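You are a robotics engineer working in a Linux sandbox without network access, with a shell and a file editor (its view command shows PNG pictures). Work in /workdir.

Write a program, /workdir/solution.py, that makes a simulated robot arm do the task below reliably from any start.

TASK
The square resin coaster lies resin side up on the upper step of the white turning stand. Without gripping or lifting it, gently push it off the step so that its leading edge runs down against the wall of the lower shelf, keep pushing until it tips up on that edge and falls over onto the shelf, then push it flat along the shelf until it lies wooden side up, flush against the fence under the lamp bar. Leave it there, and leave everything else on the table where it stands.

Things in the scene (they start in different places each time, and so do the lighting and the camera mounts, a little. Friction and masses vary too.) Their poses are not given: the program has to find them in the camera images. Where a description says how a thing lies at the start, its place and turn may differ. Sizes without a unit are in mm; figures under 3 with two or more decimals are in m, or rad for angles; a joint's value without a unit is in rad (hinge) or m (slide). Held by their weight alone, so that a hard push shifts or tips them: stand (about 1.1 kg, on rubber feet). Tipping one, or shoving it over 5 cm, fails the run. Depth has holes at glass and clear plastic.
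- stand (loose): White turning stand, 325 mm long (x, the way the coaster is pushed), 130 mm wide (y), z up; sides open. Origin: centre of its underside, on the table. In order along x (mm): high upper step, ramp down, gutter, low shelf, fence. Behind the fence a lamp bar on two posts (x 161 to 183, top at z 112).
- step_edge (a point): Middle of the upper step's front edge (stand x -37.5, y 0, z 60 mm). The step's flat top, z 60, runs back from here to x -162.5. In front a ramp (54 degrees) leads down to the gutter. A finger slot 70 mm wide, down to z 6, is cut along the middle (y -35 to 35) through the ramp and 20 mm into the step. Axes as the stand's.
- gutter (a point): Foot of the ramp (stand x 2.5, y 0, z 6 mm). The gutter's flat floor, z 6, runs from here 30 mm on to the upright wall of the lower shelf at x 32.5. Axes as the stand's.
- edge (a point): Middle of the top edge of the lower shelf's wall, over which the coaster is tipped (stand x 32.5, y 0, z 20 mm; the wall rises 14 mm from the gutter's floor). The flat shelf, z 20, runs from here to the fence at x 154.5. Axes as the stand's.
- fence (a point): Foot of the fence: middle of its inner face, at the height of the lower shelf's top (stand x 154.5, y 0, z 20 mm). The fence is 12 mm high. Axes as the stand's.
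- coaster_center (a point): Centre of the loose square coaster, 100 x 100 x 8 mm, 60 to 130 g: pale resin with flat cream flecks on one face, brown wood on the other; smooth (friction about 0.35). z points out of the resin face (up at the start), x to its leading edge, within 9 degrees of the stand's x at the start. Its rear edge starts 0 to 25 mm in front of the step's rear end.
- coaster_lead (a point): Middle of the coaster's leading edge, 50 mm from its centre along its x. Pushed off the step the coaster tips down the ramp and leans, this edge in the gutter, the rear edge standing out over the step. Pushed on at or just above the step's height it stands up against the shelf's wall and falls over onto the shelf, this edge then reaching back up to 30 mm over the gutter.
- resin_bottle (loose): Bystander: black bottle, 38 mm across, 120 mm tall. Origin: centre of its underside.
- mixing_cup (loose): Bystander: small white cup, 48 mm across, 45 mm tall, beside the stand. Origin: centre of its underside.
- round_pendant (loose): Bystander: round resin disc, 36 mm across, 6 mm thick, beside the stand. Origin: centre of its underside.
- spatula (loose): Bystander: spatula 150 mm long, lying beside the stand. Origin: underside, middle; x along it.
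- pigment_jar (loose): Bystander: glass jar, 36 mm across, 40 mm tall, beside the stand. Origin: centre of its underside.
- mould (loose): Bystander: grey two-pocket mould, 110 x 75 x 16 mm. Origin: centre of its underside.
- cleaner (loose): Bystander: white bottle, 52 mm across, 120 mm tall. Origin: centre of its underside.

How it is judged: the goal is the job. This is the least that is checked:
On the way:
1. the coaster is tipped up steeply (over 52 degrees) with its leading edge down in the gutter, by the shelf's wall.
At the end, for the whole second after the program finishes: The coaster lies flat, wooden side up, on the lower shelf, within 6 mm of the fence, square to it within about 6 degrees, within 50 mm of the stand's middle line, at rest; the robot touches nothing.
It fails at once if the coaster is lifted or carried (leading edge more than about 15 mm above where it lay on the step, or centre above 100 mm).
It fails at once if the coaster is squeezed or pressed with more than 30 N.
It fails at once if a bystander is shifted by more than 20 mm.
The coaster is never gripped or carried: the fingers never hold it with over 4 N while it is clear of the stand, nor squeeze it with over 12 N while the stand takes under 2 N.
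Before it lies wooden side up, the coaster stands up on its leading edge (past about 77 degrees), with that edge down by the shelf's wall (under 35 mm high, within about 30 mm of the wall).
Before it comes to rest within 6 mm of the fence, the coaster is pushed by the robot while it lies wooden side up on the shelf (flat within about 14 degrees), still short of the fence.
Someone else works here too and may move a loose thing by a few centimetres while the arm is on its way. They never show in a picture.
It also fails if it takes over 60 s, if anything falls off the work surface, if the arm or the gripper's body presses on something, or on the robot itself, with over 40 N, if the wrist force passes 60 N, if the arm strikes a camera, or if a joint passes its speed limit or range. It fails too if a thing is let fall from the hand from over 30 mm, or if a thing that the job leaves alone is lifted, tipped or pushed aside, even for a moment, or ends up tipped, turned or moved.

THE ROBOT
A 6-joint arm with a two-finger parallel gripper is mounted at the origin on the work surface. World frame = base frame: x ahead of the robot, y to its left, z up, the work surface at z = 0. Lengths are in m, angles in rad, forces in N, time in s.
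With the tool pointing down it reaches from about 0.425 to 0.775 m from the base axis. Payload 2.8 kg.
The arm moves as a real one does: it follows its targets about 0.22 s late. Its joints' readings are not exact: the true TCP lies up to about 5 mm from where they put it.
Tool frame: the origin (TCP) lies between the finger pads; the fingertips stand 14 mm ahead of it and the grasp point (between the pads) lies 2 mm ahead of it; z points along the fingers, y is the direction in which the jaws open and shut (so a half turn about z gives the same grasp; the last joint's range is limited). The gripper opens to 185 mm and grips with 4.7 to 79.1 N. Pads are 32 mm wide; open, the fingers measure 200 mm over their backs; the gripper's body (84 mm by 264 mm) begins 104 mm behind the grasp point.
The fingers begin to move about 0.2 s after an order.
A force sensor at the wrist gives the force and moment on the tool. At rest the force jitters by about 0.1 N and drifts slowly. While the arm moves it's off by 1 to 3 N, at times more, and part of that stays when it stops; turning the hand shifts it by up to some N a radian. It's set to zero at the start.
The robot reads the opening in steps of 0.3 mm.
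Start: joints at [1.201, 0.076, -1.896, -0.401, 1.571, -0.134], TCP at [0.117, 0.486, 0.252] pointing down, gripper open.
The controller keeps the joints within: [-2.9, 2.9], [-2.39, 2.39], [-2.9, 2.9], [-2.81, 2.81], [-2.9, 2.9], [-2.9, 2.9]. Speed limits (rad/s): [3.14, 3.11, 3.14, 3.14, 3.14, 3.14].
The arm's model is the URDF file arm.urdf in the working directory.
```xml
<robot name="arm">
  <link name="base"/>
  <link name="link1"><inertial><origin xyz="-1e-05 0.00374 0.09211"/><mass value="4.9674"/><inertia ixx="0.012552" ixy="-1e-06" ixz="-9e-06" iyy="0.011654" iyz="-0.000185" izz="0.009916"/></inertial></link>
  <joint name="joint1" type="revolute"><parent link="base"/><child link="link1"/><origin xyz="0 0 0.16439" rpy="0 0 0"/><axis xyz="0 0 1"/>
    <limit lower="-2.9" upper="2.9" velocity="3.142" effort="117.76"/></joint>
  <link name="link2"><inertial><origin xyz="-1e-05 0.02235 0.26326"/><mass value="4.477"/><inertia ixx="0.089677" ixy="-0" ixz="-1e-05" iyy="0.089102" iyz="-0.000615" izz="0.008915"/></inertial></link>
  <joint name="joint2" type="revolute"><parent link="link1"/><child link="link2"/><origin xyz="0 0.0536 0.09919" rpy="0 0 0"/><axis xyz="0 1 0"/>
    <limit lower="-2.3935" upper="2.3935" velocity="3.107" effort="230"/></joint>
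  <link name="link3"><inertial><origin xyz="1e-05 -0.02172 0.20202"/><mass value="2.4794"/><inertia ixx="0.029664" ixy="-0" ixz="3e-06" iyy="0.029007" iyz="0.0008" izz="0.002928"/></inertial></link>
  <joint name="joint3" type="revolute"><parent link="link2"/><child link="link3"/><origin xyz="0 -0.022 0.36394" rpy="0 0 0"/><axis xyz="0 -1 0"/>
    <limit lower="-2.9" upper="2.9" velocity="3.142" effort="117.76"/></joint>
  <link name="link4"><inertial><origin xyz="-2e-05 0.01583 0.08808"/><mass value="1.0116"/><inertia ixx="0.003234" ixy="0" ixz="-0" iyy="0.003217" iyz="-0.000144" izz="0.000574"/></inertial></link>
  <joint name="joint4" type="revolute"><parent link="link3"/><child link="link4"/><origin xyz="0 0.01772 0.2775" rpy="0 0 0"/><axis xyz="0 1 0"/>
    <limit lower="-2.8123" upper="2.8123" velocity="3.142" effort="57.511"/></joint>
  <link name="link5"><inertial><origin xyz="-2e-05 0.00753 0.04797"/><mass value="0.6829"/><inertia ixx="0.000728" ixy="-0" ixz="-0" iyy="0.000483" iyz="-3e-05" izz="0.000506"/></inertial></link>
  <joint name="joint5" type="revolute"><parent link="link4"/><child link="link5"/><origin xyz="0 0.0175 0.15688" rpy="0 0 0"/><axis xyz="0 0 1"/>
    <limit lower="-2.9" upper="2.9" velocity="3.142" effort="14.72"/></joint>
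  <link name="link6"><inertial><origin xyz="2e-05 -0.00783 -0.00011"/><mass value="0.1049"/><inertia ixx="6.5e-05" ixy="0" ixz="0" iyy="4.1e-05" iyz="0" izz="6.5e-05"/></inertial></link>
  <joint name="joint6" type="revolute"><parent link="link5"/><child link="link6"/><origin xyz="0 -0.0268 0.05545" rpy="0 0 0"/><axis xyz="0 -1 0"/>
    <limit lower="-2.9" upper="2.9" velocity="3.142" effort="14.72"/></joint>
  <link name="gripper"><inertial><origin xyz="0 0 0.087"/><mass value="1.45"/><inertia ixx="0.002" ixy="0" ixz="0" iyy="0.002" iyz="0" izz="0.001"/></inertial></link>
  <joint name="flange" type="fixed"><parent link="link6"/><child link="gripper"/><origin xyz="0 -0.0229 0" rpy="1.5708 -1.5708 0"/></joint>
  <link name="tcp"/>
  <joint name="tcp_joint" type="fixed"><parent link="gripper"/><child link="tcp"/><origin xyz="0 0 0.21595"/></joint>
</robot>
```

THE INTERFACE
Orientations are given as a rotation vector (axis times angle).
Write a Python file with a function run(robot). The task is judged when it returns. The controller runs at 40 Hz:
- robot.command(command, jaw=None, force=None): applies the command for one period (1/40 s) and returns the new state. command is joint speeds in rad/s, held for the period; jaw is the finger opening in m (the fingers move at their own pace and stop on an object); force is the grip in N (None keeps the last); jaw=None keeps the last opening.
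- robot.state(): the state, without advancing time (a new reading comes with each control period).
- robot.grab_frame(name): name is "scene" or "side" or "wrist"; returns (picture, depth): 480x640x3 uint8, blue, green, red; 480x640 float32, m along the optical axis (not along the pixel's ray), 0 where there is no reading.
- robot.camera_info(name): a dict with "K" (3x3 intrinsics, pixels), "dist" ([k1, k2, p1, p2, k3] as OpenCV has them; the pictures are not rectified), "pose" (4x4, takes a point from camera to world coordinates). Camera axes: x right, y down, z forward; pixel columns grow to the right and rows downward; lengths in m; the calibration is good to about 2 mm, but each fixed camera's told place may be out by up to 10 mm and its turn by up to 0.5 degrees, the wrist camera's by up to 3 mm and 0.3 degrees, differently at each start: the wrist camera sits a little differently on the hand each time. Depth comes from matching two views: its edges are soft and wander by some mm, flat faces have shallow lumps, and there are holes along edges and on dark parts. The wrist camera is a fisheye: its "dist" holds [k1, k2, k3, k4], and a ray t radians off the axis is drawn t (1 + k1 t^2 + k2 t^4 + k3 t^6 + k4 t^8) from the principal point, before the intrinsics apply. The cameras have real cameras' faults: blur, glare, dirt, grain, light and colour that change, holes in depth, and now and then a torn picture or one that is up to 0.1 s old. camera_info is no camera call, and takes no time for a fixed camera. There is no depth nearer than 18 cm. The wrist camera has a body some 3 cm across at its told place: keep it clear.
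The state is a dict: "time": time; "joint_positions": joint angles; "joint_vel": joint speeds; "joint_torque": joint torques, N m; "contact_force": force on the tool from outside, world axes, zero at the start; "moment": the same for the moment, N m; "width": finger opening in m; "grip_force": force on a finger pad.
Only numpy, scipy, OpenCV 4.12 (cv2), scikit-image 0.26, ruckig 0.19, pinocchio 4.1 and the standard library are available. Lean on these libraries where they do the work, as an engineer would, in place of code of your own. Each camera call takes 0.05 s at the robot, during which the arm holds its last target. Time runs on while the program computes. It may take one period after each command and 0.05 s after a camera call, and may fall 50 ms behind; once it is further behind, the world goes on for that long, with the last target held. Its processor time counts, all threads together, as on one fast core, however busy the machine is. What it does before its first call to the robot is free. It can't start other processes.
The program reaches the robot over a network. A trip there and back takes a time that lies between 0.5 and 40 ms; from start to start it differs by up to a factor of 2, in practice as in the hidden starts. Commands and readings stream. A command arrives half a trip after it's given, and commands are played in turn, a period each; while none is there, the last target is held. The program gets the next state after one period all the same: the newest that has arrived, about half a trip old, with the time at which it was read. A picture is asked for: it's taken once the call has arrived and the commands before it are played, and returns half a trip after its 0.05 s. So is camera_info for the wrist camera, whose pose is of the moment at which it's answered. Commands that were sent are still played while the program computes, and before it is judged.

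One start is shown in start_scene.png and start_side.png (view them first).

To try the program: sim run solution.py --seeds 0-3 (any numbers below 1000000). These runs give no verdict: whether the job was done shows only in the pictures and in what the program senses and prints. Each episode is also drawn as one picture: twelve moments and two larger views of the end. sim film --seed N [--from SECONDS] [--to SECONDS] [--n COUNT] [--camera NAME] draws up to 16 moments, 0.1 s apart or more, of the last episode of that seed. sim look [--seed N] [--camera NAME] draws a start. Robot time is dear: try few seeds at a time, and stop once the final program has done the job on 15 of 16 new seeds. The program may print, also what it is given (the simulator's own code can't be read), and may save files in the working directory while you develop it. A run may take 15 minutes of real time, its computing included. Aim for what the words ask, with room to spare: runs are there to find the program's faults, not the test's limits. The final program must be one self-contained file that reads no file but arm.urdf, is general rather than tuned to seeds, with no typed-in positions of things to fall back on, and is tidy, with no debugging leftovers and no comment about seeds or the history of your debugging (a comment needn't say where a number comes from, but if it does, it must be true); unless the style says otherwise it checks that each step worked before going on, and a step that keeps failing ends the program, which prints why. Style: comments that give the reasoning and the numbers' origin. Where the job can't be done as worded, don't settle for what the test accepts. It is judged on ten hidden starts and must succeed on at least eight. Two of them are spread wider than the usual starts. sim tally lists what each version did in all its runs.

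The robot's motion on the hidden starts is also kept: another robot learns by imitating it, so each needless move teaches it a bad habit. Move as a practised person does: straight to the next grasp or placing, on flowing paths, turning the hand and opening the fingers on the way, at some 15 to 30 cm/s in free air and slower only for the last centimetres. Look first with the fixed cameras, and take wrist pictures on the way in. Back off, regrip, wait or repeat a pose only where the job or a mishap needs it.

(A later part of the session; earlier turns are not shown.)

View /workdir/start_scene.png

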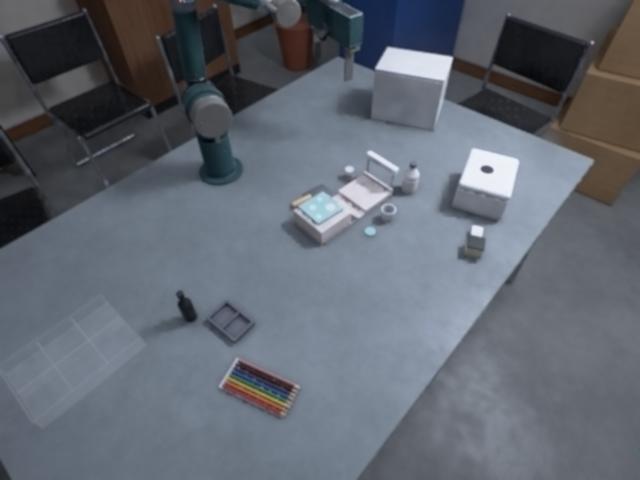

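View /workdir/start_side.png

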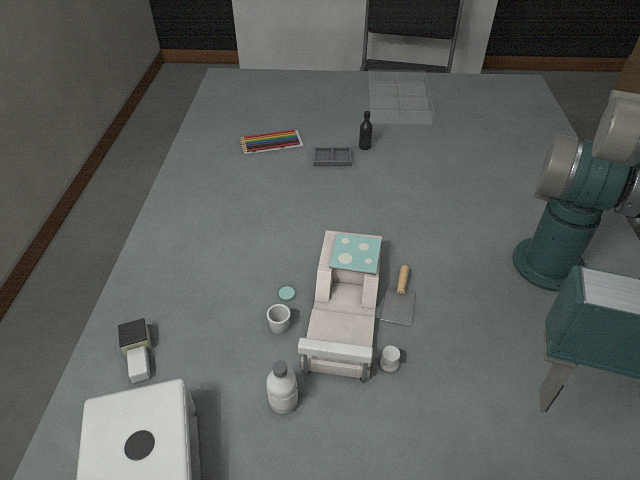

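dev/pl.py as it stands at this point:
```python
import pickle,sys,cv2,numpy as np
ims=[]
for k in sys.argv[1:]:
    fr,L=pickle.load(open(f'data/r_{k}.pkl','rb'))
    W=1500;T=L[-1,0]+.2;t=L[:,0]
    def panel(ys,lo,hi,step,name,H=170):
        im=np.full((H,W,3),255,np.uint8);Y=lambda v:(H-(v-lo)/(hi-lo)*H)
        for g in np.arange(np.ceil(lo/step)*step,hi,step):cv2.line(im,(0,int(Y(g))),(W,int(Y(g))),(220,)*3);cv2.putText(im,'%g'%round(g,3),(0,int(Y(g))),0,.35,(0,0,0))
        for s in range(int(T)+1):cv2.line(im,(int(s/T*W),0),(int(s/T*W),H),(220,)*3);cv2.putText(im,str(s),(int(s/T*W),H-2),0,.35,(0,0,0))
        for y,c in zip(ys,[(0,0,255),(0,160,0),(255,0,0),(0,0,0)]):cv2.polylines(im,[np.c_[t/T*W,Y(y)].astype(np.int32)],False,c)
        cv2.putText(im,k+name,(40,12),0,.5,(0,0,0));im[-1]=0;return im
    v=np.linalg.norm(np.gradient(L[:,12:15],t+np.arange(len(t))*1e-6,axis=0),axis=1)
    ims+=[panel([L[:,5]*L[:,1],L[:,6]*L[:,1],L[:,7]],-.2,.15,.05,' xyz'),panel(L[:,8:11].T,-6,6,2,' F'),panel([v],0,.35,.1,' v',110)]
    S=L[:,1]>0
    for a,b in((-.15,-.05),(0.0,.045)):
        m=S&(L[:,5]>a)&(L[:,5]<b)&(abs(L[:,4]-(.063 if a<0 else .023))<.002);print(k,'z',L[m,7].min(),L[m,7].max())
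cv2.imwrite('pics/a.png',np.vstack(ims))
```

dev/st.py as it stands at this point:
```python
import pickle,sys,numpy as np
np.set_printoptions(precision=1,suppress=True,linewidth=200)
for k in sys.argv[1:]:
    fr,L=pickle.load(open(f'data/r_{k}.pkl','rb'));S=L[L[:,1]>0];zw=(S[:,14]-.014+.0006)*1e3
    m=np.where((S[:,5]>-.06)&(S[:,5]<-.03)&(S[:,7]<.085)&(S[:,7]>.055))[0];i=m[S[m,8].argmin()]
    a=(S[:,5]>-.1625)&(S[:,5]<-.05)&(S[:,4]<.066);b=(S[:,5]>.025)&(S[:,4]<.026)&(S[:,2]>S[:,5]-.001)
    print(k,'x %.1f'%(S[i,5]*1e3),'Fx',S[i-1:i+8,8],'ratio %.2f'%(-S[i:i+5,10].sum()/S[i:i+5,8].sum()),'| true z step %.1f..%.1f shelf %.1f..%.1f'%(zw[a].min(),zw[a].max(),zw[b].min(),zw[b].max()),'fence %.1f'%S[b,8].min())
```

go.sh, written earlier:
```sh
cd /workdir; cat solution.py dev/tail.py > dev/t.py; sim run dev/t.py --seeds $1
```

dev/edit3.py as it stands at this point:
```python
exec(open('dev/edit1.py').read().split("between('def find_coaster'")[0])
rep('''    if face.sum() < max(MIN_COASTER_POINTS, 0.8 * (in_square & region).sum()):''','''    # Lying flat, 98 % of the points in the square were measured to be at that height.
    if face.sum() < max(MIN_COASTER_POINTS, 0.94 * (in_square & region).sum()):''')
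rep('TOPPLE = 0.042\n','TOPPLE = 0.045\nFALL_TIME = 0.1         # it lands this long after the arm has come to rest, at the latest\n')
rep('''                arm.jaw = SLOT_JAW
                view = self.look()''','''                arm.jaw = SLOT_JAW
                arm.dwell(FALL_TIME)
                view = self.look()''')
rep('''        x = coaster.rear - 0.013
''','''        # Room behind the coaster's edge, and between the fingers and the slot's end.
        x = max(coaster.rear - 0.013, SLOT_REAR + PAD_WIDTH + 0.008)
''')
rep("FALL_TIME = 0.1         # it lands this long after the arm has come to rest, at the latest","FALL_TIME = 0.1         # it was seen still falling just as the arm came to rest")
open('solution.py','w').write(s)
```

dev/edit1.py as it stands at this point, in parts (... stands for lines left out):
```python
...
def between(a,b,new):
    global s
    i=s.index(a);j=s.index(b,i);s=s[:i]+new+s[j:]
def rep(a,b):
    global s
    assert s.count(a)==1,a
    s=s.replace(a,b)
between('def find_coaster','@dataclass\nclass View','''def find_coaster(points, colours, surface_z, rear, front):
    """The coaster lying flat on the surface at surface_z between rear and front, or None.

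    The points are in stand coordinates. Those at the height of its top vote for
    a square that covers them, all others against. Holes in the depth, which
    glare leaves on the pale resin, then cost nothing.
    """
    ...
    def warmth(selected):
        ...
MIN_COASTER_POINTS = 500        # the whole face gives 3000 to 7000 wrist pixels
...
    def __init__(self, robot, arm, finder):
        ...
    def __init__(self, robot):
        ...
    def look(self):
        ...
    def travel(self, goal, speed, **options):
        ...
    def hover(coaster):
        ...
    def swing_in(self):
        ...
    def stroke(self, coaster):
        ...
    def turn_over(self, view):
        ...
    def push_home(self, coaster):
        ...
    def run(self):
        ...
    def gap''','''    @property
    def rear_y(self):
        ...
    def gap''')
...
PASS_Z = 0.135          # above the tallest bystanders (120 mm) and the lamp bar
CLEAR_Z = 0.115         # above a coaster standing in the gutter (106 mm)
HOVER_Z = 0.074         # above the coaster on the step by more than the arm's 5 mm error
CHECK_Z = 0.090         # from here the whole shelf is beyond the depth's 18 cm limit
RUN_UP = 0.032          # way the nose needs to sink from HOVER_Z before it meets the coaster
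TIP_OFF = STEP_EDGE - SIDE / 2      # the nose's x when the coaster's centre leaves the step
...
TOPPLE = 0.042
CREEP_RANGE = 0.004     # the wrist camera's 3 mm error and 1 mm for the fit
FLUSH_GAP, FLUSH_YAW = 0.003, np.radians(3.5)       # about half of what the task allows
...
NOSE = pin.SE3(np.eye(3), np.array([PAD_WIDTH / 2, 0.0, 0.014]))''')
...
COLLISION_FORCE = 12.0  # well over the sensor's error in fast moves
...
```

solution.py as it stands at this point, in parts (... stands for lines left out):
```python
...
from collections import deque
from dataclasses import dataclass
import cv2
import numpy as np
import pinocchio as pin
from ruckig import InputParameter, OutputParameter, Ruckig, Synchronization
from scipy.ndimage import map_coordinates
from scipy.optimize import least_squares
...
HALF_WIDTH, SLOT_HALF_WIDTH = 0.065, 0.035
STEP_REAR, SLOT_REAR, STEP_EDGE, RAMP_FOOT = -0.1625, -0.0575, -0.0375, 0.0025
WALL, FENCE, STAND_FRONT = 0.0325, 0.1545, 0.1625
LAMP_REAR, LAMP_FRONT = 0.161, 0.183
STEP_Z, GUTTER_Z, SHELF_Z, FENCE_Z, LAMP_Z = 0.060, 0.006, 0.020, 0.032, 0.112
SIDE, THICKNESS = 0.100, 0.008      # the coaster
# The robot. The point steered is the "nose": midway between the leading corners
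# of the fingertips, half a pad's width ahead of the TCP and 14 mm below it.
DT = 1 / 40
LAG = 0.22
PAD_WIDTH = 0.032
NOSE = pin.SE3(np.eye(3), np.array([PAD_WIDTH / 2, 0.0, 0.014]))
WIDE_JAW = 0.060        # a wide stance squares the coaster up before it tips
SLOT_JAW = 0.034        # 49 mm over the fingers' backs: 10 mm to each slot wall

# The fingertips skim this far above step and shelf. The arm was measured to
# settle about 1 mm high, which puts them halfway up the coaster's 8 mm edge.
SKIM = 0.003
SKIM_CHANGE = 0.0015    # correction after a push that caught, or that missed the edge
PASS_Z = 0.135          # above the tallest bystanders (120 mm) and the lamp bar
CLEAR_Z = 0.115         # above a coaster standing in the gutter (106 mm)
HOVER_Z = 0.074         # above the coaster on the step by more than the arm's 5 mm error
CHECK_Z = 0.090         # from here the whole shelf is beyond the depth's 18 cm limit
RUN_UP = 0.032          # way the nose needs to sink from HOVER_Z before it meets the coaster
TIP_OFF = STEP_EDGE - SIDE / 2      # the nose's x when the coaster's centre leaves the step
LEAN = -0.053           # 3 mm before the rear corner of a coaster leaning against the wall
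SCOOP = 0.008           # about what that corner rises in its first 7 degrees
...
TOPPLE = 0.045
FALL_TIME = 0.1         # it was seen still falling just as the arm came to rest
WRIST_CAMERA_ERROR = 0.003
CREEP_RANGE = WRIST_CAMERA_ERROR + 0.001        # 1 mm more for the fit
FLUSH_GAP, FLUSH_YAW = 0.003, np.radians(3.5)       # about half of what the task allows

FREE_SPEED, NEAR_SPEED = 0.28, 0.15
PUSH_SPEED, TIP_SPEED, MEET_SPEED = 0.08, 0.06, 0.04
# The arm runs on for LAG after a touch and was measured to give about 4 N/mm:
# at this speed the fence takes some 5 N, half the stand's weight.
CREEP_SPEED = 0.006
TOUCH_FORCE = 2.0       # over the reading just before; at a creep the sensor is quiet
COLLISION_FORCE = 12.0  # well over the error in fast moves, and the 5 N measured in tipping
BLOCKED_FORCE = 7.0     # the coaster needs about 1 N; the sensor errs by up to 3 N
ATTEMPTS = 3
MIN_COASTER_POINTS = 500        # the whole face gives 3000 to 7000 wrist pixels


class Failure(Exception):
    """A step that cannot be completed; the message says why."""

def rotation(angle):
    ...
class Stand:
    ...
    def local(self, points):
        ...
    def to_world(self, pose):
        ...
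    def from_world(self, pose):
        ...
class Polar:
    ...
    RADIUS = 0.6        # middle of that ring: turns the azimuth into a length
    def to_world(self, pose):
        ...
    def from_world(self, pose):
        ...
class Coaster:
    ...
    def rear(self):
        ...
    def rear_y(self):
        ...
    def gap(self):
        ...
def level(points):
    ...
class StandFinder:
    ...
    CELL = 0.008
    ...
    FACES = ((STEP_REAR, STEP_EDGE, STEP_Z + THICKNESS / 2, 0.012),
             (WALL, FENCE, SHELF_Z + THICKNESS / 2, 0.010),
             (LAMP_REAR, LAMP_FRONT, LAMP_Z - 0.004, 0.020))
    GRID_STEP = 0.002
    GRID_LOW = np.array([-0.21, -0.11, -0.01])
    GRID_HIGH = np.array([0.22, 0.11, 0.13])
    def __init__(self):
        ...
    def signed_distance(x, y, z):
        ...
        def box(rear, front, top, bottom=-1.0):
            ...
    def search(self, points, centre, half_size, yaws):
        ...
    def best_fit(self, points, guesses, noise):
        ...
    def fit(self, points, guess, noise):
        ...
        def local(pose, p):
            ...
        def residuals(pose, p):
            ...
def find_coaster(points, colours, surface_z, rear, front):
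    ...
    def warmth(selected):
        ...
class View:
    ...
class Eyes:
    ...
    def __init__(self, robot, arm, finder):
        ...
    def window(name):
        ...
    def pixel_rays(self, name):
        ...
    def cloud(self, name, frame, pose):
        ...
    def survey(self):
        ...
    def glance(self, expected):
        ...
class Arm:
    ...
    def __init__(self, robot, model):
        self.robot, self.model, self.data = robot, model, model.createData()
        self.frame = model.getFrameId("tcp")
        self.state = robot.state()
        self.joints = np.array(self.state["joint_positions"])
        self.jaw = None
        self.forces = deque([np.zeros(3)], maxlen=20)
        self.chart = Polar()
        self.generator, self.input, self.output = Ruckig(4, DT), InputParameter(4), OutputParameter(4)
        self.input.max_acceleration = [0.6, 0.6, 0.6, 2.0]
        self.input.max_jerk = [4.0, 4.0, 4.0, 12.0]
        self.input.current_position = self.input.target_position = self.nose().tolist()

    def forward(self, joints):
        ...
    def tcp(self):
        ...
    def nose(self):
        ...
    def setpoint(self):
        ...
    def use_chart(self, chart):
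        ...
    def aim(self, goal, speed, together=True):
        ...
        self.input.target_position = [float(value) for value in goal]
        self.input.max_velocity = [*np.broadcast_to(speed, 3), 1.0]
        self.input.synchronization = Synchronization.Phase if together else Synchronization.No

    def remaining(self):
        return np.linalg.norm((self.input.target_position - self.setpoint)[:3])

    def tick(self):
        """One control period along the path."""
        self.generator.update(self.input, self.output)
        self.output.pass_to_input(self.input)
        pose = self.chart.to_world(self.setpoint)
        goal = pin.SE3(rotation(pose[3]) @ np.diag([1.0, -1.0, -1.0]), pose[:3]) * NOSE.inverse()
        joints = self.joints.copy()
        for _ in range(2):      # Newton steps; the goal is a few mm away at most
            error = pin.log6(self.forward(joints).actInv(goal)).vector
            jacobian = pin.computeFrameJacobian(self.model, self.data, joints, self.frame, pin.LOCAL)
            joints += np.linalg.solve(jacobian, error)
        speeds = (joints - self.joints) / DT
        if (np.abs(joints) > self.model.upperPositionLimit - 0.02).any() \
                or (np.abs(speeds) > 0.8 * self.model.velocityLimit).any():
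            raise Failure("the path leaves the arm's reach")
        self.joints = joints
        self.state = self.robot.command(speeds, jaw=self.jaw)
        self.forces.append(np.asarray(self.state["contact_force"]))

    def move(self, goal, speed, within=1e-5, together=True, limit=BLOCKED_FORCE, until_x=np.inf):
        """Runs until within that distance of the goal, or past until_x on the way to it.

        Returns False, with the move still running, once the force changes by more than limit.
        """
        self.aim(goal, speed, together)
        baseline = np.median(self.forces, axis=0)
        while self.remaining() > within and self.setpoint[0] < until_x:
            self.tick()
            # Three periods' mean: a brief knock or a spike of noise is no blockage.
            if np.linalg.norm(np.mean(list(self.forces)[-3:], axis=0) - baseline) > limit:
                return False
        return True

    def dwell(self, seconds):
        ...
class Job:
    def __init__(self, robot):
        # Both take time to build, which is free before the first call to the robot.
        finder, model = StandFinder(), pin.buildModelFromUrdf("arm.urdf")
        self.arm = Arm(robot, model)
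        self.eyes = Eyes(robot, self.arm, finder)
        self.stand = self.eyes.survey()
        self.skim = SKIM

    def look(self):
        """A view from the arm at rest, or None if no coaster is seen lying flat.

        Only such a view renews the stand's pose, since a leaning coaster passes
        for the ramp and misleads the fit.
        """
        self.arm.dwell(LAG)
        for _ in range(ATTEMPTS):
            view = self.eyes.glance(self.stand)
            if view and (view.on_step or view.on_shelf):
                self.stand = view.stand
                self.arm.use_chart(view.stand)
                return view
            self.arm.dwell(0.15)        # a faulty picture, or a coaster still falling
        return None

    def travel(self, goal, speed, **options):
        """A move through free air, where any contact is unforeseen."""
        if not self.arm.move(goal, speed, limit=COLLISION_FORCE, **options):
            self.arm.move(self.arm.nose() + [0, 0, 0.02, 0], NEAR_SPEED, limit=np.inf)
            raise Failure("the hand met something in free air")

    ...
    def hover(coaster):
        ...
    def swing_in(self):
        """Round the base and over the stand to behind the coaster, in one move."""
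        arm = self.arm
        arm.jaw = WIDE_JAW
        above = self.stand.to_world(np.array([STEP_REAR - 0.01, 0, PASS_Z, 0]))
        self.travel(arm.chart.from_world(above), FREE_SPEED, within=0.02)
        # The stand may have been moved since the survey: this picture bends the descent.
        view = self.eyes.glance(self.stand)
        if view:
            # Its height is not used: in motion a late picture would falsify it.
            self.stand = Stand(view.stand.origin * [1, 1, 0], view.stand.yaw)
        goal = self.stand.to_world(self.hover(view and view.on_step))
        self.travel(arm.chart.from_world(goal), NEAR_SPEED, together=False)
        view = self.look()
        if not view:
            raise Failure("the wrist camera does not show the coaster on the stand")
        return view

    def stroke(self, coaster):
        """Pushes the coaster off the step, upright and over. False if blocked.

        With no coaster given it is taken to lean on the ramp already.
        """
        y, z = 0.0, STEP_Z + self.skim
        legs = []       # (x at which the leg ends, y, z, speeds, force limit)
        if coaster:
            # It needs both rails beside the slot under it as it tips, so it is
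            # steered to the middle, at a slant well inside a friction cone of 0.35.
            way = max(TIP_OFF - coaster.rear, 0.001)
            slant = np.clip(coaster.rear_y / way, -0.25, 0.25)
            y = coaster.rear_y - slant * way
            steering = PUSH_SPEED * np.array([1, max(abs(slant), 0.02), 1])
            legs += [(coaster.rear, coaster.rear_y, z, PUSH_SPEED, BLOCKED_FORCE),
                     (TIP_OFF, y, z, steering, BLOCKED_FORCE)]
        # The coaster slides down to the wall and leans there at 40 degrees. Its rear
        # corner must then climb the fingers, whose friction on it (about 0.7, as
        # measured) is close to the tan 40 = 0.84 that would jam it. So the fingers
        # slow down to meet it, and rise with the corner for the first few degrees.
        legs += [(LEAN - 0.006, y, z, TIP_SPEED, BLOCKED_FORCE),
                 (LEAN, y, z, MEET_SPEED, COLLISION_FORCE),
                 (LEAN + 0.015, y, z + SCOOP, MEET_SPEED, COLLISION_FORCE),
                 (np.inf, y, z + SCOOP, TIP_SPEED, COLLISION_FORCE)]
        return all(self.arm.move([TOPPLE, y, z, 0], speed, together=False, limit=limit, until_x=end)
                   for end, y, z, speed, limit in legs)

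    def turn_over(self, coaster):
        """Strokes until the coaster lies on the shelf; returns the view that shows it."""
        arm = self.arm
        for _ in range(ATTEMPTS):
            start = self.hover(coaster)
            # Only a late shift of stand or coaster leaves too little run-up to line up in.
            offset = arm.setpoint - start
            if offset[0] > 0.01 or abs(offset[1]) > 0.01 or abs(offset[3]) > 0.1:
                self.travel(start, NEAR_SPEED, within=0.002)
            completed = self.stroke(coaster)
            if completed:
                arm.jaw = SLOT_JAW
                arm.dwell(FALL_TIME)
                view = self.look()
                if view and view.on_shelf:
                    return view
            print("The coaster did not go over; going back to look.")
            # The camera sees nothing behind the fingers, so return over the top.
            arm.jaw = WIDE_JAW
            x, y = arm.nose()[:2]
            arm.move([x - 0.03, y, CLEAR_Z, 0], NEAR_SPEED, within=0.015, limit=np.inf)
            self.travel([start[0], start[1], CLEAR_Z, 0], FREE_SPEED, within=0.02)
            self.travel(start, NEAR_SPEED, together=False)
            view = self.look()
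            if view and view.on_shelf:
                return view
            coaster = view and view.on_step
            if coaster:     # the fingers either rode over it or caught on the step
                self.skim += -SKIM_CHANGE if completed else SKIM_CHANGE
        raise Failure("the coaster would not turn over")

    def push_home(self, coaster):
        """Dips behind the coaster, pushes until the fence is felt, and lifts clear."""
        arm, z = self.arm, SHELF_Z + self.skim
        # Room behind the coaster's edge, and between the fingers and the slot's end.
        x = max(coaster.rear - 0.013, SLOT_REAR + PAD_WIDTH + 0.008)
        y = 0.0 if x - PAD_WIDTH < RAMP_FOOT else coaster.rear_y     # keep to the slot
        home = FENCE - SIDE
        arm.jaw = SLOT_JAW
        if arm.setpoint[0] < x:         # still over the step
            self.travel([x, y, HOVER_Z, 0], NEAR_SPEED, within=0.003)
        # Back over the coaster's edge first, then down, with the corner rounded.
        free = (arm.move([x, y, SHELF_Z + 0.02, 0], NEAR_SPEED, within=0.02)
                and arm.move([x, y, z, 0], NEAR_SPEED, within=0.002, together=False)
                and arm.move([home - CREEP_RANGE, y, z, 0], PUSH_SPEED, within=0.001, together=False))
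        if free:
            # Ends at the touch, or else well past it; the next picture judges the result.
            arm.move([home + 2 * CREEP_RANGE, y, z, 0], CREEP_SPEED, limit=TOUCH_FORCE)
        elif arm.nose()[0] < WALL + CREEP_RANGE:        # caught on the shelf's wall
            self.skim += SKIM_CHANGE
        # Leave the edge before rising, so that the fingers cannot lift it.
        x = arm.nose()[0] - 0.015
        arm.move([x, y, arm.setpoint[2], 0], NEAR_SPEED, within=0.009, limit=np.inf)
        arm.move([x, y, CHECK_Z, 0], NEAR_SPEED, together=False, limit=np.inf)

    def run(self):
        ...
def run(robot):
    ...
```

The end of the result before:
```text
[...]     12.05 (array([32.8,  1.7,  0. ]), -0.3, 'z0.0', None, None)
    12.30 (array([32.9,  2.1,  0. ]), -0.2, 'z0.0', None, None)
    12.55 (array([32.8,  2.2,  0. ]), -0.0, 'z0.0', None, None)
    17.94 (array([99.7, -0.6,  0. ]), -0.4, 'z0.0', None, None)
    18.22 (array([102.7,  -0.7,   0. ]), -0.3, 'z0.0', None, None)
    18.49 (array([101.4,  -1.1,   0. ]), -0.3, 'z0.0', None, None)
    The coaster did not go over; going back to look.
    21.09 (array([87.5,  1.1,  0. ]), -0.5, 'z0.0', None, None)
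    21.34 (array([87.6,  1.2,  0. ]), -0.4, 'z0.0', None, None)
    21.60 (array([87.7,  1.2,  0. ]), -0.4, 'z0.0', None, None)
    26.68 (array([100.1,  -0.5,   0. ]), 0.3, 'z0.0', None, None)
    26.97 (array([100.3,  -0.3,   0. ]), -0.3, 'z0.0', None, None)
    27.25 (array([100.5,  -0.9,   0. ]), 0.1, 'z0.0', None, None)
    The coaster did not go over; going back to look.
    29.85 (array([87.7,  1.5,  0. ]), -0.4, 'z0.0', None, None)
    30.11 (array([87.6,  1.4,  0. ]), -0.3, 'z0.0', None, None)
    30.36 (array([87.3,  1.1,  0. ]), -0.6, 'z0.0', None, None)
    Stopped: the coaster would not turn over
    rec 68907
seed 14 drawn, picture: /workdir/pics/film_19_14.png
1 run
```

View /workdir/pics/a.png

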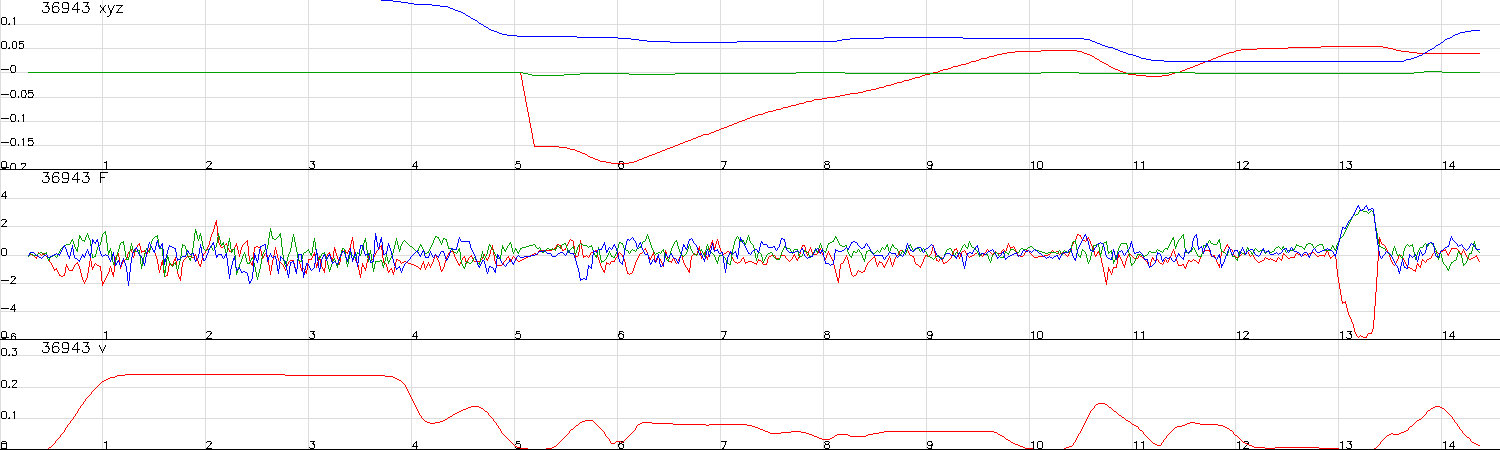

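```bash
cd /workdir; python dev/pl.py 68907 2>&1 | tail -1;  sed -i 's/^    for a,b in((-.15.*/    for a,b in ():/' dev/pl.py; python dev/pl.py 68907 95253; sim film --seed 14 --from 8 --to 19 --n 16 --camera wrist
```

View /workdir/pics/a.png

View /workdir/pics/film_19_14.png

```text
ValueError: zero-size array to reduction operation minimum which has no identity
picture: /workdir/pics/part_2_14.png
```

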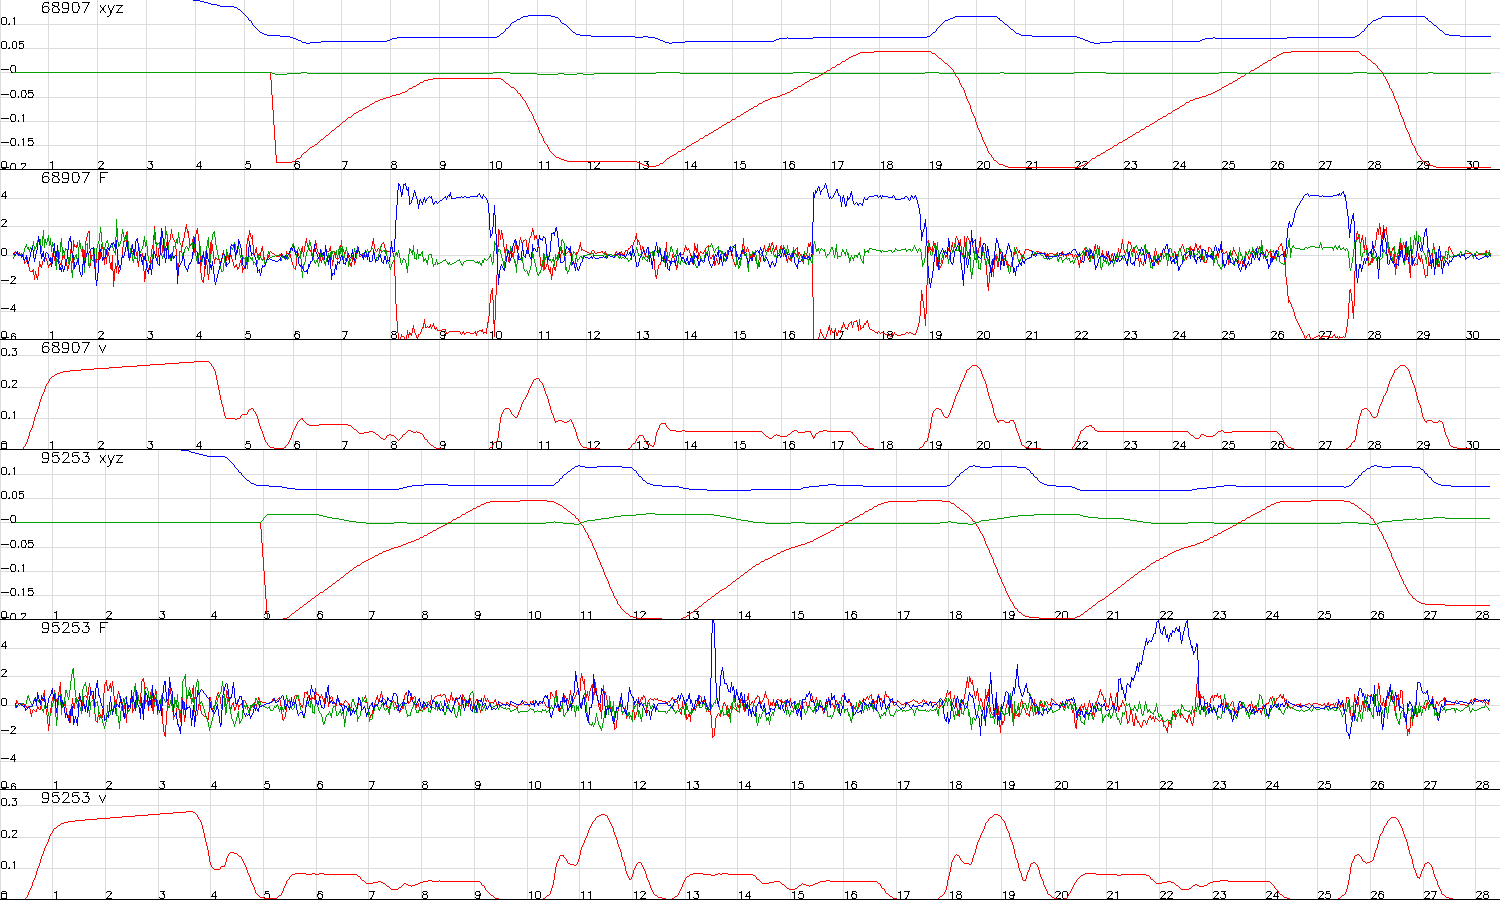

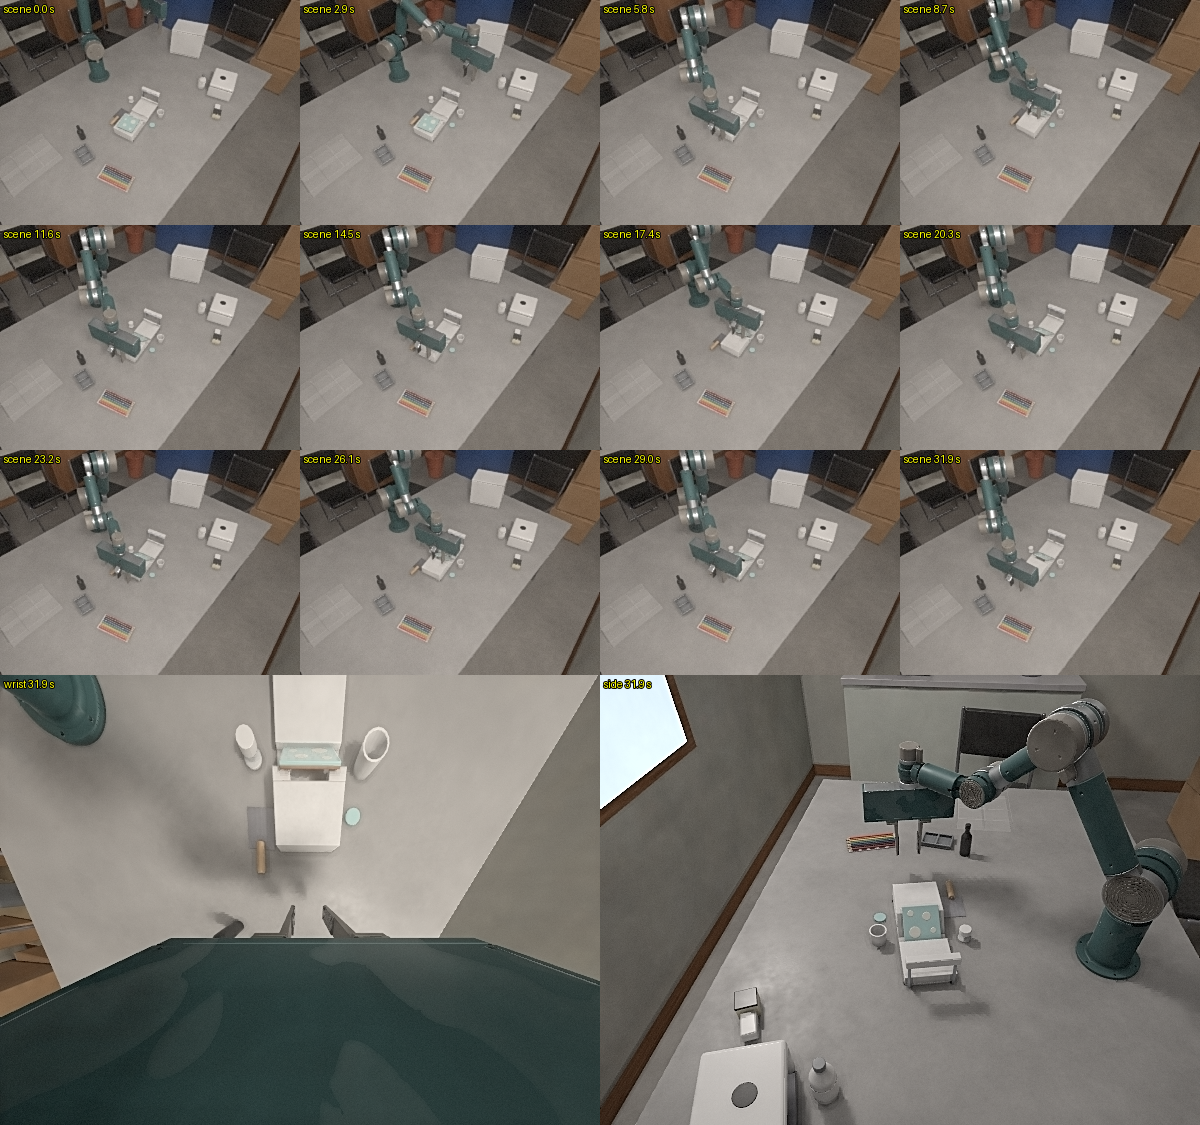

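```bash
cd /workdir; python - <<'E'
import pickle,numpy as np
np.set_printoptions(precision=1,suppress=True,linewidth=200)
for k in '68907 61374 51281 58154 41841 36943'.split():
  fr,L=pickle.load(open(f'data/r_{k}.pkl','rb'));S=L[L[:,1]>0];i=np.argmax(S[:,5]>-.053);print(k);print((S[i:i+16][:,[5,7,8,10]]*[1e3,1e3,1,1]).T)
E
cat > dev/zoom.py <<'E'
import pickle,cv2,numpy as np
fr,L=pickle.load(open('data/r_68907.pkl','rb'));w=[f for f in fr if f[0]=='wrist']
a=cv2.resize(w[2][2][0][170:320,240:420],None,fx=5,fy=5,interpolation=cv2.INTER_CUBIC)
d=pickle.load(open('data/cap_0.pkl','rb'));b=cv2.resize(d['side'][0][0][330:440,520:630],(750,750),interpolation=cv2.INTER_CUBIC)
cv2.imwrite('pics/b.png',np.hstack([a,b]))
E
python dev/zoom.py
```

View /workdir/pics/b.png

```text
68907
[[-52.6 -51.9 -51.2 -50.5 -49.9 -49.3 -48.5 -47.6 -46.7 -45.8 -45.1 -44.6 -44.  -43.3 -42.4 -41.3]
 [ 64.3  64.8  65.5  66.3  67.2  68.2  69.1  69.8  70.4  70.9  71.6  72.1  72.6  73.   73.2  73.4]
 [  0.7   0.2   0.3   0.2   0.2   0.3   0.6   0.3  -0.3  -2.6  -4.3  -5.   -6.   -6.4  -5.6  -5.7]
 [ -0.1  -0.1  -0.6  -0.4  -0.5   0.2   0.9   0.2   0.3   1.9   3.    4.1   5.    4.8   4.1   4.4]]
61374
[[-52.4 -51.7 -50.9 -50.1 -49.3 -48.3 -47.4 -46.6 -45.8 -44.9 -44.  -43.1 -42.1 -41.  -39.9 -38.8]
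 [ 64.7  65.2  65.9  66.7  67.3  67.8  68.3  68.8  69.4  69.8  70.2  70.4  70.6  70.7  70.8  70.8]
 [ -0.1   0.2   0.2  -0.1  -0.1   0.3  -0.2  -2.1  -2.7  -1.6  -2.1  -1.7  -1.7  -1.3  -1.8  -1.7]
 [  0.1   0.    0.2   0.8   0.5  -0.1  -0.1   0.5   2.1   1.7   1.9   1.8   0.9   0.8   0.4  -0.3]]
51281
[[-52.5 -51.8 -51.1 -50.4 -49.8 -49.  -48.2 -47.4 -46.6 -45.7 -44.7 -43.7 -42.6 -41.5 -40.4 -39.2]
 [ 64.4  65.   65.7  66.5  67.5  68.3  69.1  69.8  70.5  71.1  71.5  71.8  71.9  72.   72.   71.9]
 [ -0.3  -0.4   0.3   0.1  -0.1  -0.2  -1.7  -2.7  -2.1  -2.3  -1.6  -1.5  -1.1  -1.2  -0.9  -0.6]
 [ -1.1  -1.2  -0.7  -0.4  -0.1  -0.1   0.8   1.6   1.4   1.4   1.3   1.    0.2   0.2  -0.3  -0.3]]
58154
[[-52.3 -51.5 -50.7 -49.9 -48.9 -48.  -47.  -46.1 -45.2 -44.2 -43.3 -42.3 -41.2 -40.2 -39.1 -37.9]
 [ 64.8  65.4  66.   66.5  66.9  67.4  67.8  68.4  68.8  69.2  69.6  69.8  69.9  70.1  70.1  70.2]
 [ -0.5  -0.3  -1.1  -0.6  -1.1  -1.   -1.5  -2.3  -2.   -0.9  -0.7  -0.5  -0.6  -0.7  -1.2  -0.7]
 [ -0.4  -0.6   0.9   0.8   0.2   0.1  -0.4   0.9   0.6   1.1   0.9   0.5   1.1   0.7   0.4   0.9]]
41841
[[-52.8 -52.  -51.2 -50.5 -49.7 -48.9 -48.  -47.1 -46.2 -45.3 -44.3 -43.3 -42.3 -41.3 -40.2 -39.1]
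 [ 63.9  64.   64.   63.9  63.9  64.2  64.6  65.2  66.   66.8  67.7  68.4  69.1  69.7  70.1  70.4]
 [  0.2   0.2   0.1  -0.5  -0.5  -0.4  -0.2  -0.3  -2.1  -2.2  -1.9  -1.6  -1.6  -1.   -1.1  -1.1]
 [ -0.3  -0.7  -0.1  -0.1  -0.4  -0.6  -0.3  -0.5   0.6   1.    0.7   1.    1.4   1.3   1.6   1.2]]
36943
[[-52.2 -51.4 -50.6 -49.7 -48.9 -48.1 -47.2 -46.3 -45.4 -44.5 -43.5 -42.5 -41.5 -40.5 -39.5 -38.4]
 [ 63.7  63.8  64.1  64.6  65.3  66.1  67.   67.9  68.7  69.4  70.   70.4  70.8  71.1  71.2  71.3]
 [ -0.3   0.3  -0.   -0.6  -1.1  -1.9  -0.7  -0.5  -0.   -0.4  -1.4  -1.5  -1.4  -1.1  -1.2  -1.2]
 [ -0.6  -0.6  -0.7  -0.6   0.4   0.2   0.2   0.3   0.5   0.4   0.9   0.9   0.9   0.6   0.4   0.5]]
```

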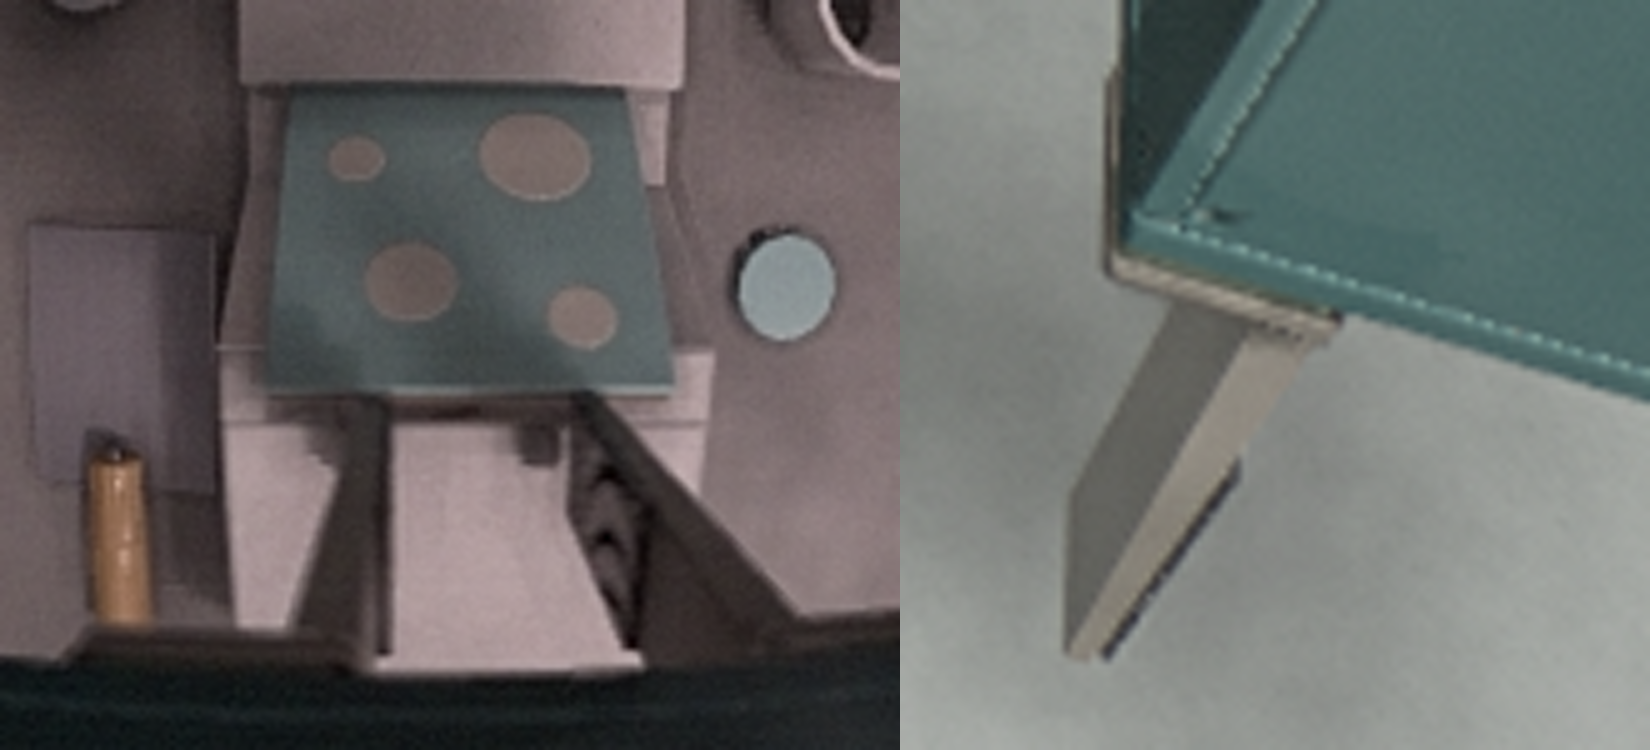

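```bash
cd /workdir; cat > dev/edit5.py <<'E'
exec(open('dev/edit1.py').read().split("between('def find_coaster'")[0])
between('LEAN = ','SCOOP = ','''# Leaning against the wall, its rear corner is at x -50 mm, z 70 mm. The nose was
# measured to meet it between these x. Rising sooner would put the tips above it.
MEET_FROM, MEET_BY = -0.053, -0.045
''')
between('        legs += [(LEAN - 0.006','        return all(','''        # A jam here ends with the rise, so only a harder knock stops these two legs.
        legs += [(MEET_FROM - 0.005, y, z, TIP_SPEED, BLOCKED_FORCE),
                 (MEET_BY, y, z, MEET_SPEED, COLLISION_FORCE),
                 (MEET_BY + 0.02, y, z + SCOOP, MEET_SPEED, COLLISION_FORCE),
                 (np.inf, y, z + SCOOP, TIP_SPEED, BLOCKED_FORCE)]
''')
rep('slow down to meet it, and rise with the corner for the first few degrees.','slow down to meet it and, once in touch, rise with it for a few degrees.')
between('# The arm runs on for LAG','ATTEMPTS = 3','''# The stand was measured to slide at about 5 N. The arm runs on for LAG after a
# touch, which at this speed is 1 mm, most of it taken up by the arm's give.
CREEP_SPEED = 0.005
TOUCH_FORCE = 1.5       # at a creep the sensor is quiet
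BLOCKED_FORCE = 4.0     # over the coaster's 1 N and the sensor's error, short of a shove
COLLISION_FORCE = 12.0  # well over the sensor's error in fast moves
''')
rep('SKIM_CHANGE = 0.0015    # correction after a push that caught, or that missed the edge','SKIM_CHANGE = 0.003     # a push that caught, or missed the edge, was about this far out')
rep('SLOT_JAW = 0.034        # 49 mm over the fingers\' backs: 10 mm to each slot wall','SLOT_JAW = 0.030        # 45 mm over the fingers\' backs: 12 mm to each slot wall')
rep('''        baseline = np.median(self.forces, axis=0)
''','')
rep('''            # Three periods' mean: a brief knock or a spike of noise is no blockage.
            if np.linalg.norm(np.mean(list(self.forces)[-3:], axis=0) - baseline) > limit:''','''            # Four periods' mean: a brief knock or a spike of noise is no blockage.
            if np.linalg.norm(np.mean(list(self.forces)[-4:], axis=0) - self.zero_force) > limit:''')
rep('once the force changes by more than limit','once the force passes limit')
rep('''        self.chart = Polar()
''','''        self.zero_force = np.zeros(3)
        self.chart = Polar()
''')
rep('''    def tick(self):''','''    def tare(self):
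        """Takes the last half second's force as zero: the sensor shifts as the arm moves."""
        self.zero_force = np.median(self.forces, axis=0)

    def tick(self):''')
rep('''            arm.move([home + 2''','''            arm.tare()
            arm.move([home + 2''')
between('    def look(self)','    def travel','''    def look(self, from_behind=False):
        """A view from the arm at rest, which renews the stand's pose; None if unusable.

        A view must show the coaster lying flat, unless it is from behind the step:
        from above the gutter a leaning coaster hides the ramp and misleads the fit.
        """
        self.arm.dwell(LAG)
        for attempt in range(1, ATTEMPTS + 1):
            view = self.eyes.glance(self.stand)
            if view and (view.on_step or view.on_shelf or (from_behind and attempt == ATTEMPTS)):
                self.stand = view.stand
                self.arm.use_chart(view.stand)
                self.arm.tare()
                return view
            self.arm.dwell(0.15)        # a faulty picture, or a coaster still falling
        return None

''')
between('''            view = self.look()
            if view and view.on_shelf:
                return view
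            coaster = view and''','        raise Failure("the coaster would not turn','''            view = self.look(from_behind=True)
            if not view:
                raise Failure("the wrist camera no longer shows the stand")
            if view.on_shelf:
                return view
            coaster = view.on_step
            if completed:       # the fingers rode over it
                self.skim -= SKIM_CHANGE
            elif coaster:       # they caught on the step
                self.skim += SKIM_CHANGE
''')
open('solution.py','w').write(s)
E
python dev/edit5.py
python - <<'E'
import pickle,numpy as np,glob
for p in sorted(glob.glob('data/r_*')):
    fr,L=pickle.load(open(p,'rb'));S=L[L[:,1]>0];F=S[:,8:11];z=np.median(F[:8],0)
    M=np.array([F[max(0,i-3):i+1].mean(0) for i in range(len(F))]);n=np.linalg.norm(M-z,axis=1)
    a=(S[:,2]<-.058)|((S[:,2]>-.025)&(S[:,2]<.049))&(S[:,5]<.05);c=np.where((S[:,2]>.0495)&(S[:,4]<.03))[0]
    if len(c): i=c[0];print(p,'push %.1f'%n[a].max(),'creep %.1f'%np.linalg.norm(M[i:i+22]-np.median(F[i-20:i],0),axis=1).max())
E
sh dev/go.sh 14-14 | tee dev/out | cut -c1-200;  python dev/st.py $(grep -o 'rec [0-9]*' dev/out | cut -c5-)
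i=13; for m in high short; do (cat solution.py dev/tail.py; echo "MODE='$m'"; cat dev/fault.py) > dev/fault_$m.py; sim run dev/fault_$m.py --seeds $i-$i | cut -c1-200; i=$((i+2)); done
```

```text
data/r_34322.pkl push 1.8 creep 0.5
data/r_36943.pkl push 1.8 creep 1.0
data/r_41841.pkl push 1.8 creep 0.8
data/r_48331.pkl push 7.3 creep 1.3
data/r_50801.pkl push 2.0 creep 0.5
data/r_51281.pkl push 1.6 creep 1.3
data/r_57214.pkl push 1.7 creep 0.9
data/r_58154.pkl push 2.0 creep 0.7
data/r_61374.pkl push 1.8 creep 0.8
data/r_83131.pkl push 1.8 creep 0.8
data/r_84545.pkl push 1.6 creep 1.0
seed 14: ran (16.37 s, 0.31 s of it while the program computed)
  peaks (forces smoothed over 0.04 s; joint_speed as a share of its limit): {'wrist_N': 4.09, 'joint_speed': 0.19}
  printed:
    [ 0.515  -0.1037  0.    ] 102.06162196811681
    4.51 (array([1.1, 0.5, 0. ]), 0.8, 'z0.0', '(-98.1 1.8 4.5 0)', None)
    5.63 (array([0.5, 0.4, 0. ]), 0.2, 'z0.0', '(-97.0 1.1 3.0 0)', None)
    10.08 (array([-0.5, -1.7,  0. ]), 0.1, 'z0.0', None, '(55.0 0.5 0.0 1)')
    15.02 (array([-0.4, -0. ,  0. ]), -0.3, 'z0.0', None, '(105.0 1.5 0.0 1)')
    Done: wooden side up, 0 mm from the fence.
    rec 68907
seed 14 drawn, picture: /workdir/pics/film_20_14.png
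1 run
68907 x -45.6 Fx [-1.6 -2.4 -1.7 -1.7 -1.  -0.9 -0.2 -0.4 -0.9] ratio 0.49 | true z step 61.6..64.4 shelf 23.6..24.4 fence -4.3
seed 13: ran (23.24 s, 0.43 s of it while the program computed)
  peaks (forces smoothed over 0.04 s; joint_speed as a share of its limit): {'wrist_N': 4.96, 'joint_speed': 0.16}
  printed:
    [0.6247 0.0621 0.    ] 81.75955760213454
    3.92 (array([ 2.2, -4.3,  0. ]), 0.6, 'z0.0', '(-108.7 10.7 -9.0 0)', None)
    5.05 (array([0.5, 0.4, 0. ]), 0.1, 'z0.0', '(-108.7 10.7 -9.0 0)', None)
    9.62 (array([-1.7, -1.7,  0. ]), -0.1, 'z0.0', None, None)
    9.83 (array([-1.5, -1.6,  0. ]), -0.1, 'z0.0', None, None)
    10.03 (array([-1.5, -1. ,  0. ]), -0.2, 'z0.0', None, None)
    The coaster did not go over; going back to look.
    12.64 (array([-0.1,  0. ,  0. ]), -0.1, 'z0.0', '(-108.7 10.7 -9.0 0)', None)
    17.27 (array([-1.3, -1.2,  0. ]), -0.1, 'z0.0', None, '(55.0 -0.5 0.0 1)')
    21.89 (array([-0.5, -0.2,  0. ]), 0.1, 'z0.0', None, '(105.0 -1.5 0.0 1)')
    Done: wooden side up, 0 mm from the fence.
    rec 95253
seed 13 drawn, picture: /workdir/pics/film_21_13.png
1 run
seed 15: ran (26.12 s, 0.52 s of it while the program computed)
  peaks (forces smoothed over 0.04 s; joint_speed as a share of its limit): {'wrist_N': 5.37, 'joint_speed': 0.15}
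  printed:
    [0.569  0.0476 0.    ] 74.03347080606488
    4.02 (array([-1.7,  2.3,  0. ]), 0.8, 'z0.0', '(-99.3 -9.2 -1.5 0)', None)
    5.14 (array([0.5, 0.4, 0. ]), -0.1, 'z0.0', '(-98.5 -9.0 -3.0 0)', None)
    8.62 (array([-0.8, -1.4,  0. ]), 0.2, 'z0.0', None, None)
    8.82 (array([-0.8, -1.3,  0. ]), 0.3, 'z0.0', None, None)
    9.07 (array([-0.8, -1.2,  0. ]), 0.1, 'z0.0', None, None)
    The coaster did not go over; going back to look.
    11.40 (array([-0.1,  0.4,  0. ]), 0.3, 'z0.0', None, None)
    11.65 (array([-0.2, -0. ,  0. ]), 0.0, 'z0.0', None, None)
    11.85 (array([-0.3, -0.1,  0. ]), 0.2, 'z0.0', None, None)
    17.15 (array([-1. , -1.7,  0. ]), 0.1, 'z0.0', None, '(56.0 -1.5 0.0 1)')
    20.32 (array([0.6, 0.3, 0. ]), 0.1, 'z0.0', None, '(91.0 -1.5 0.0 1)')
    24.73 (array([-0.6, -0.9,  0. ]), 0.3, 'z0.0', None, '(105.0 -1.5 0.0 1)')
    Done: wooden side up, 0 mm from the fence.
    rec 38340
seed 15 drawn, picture: /workdir/pics/film_22_15.png
1 run
```

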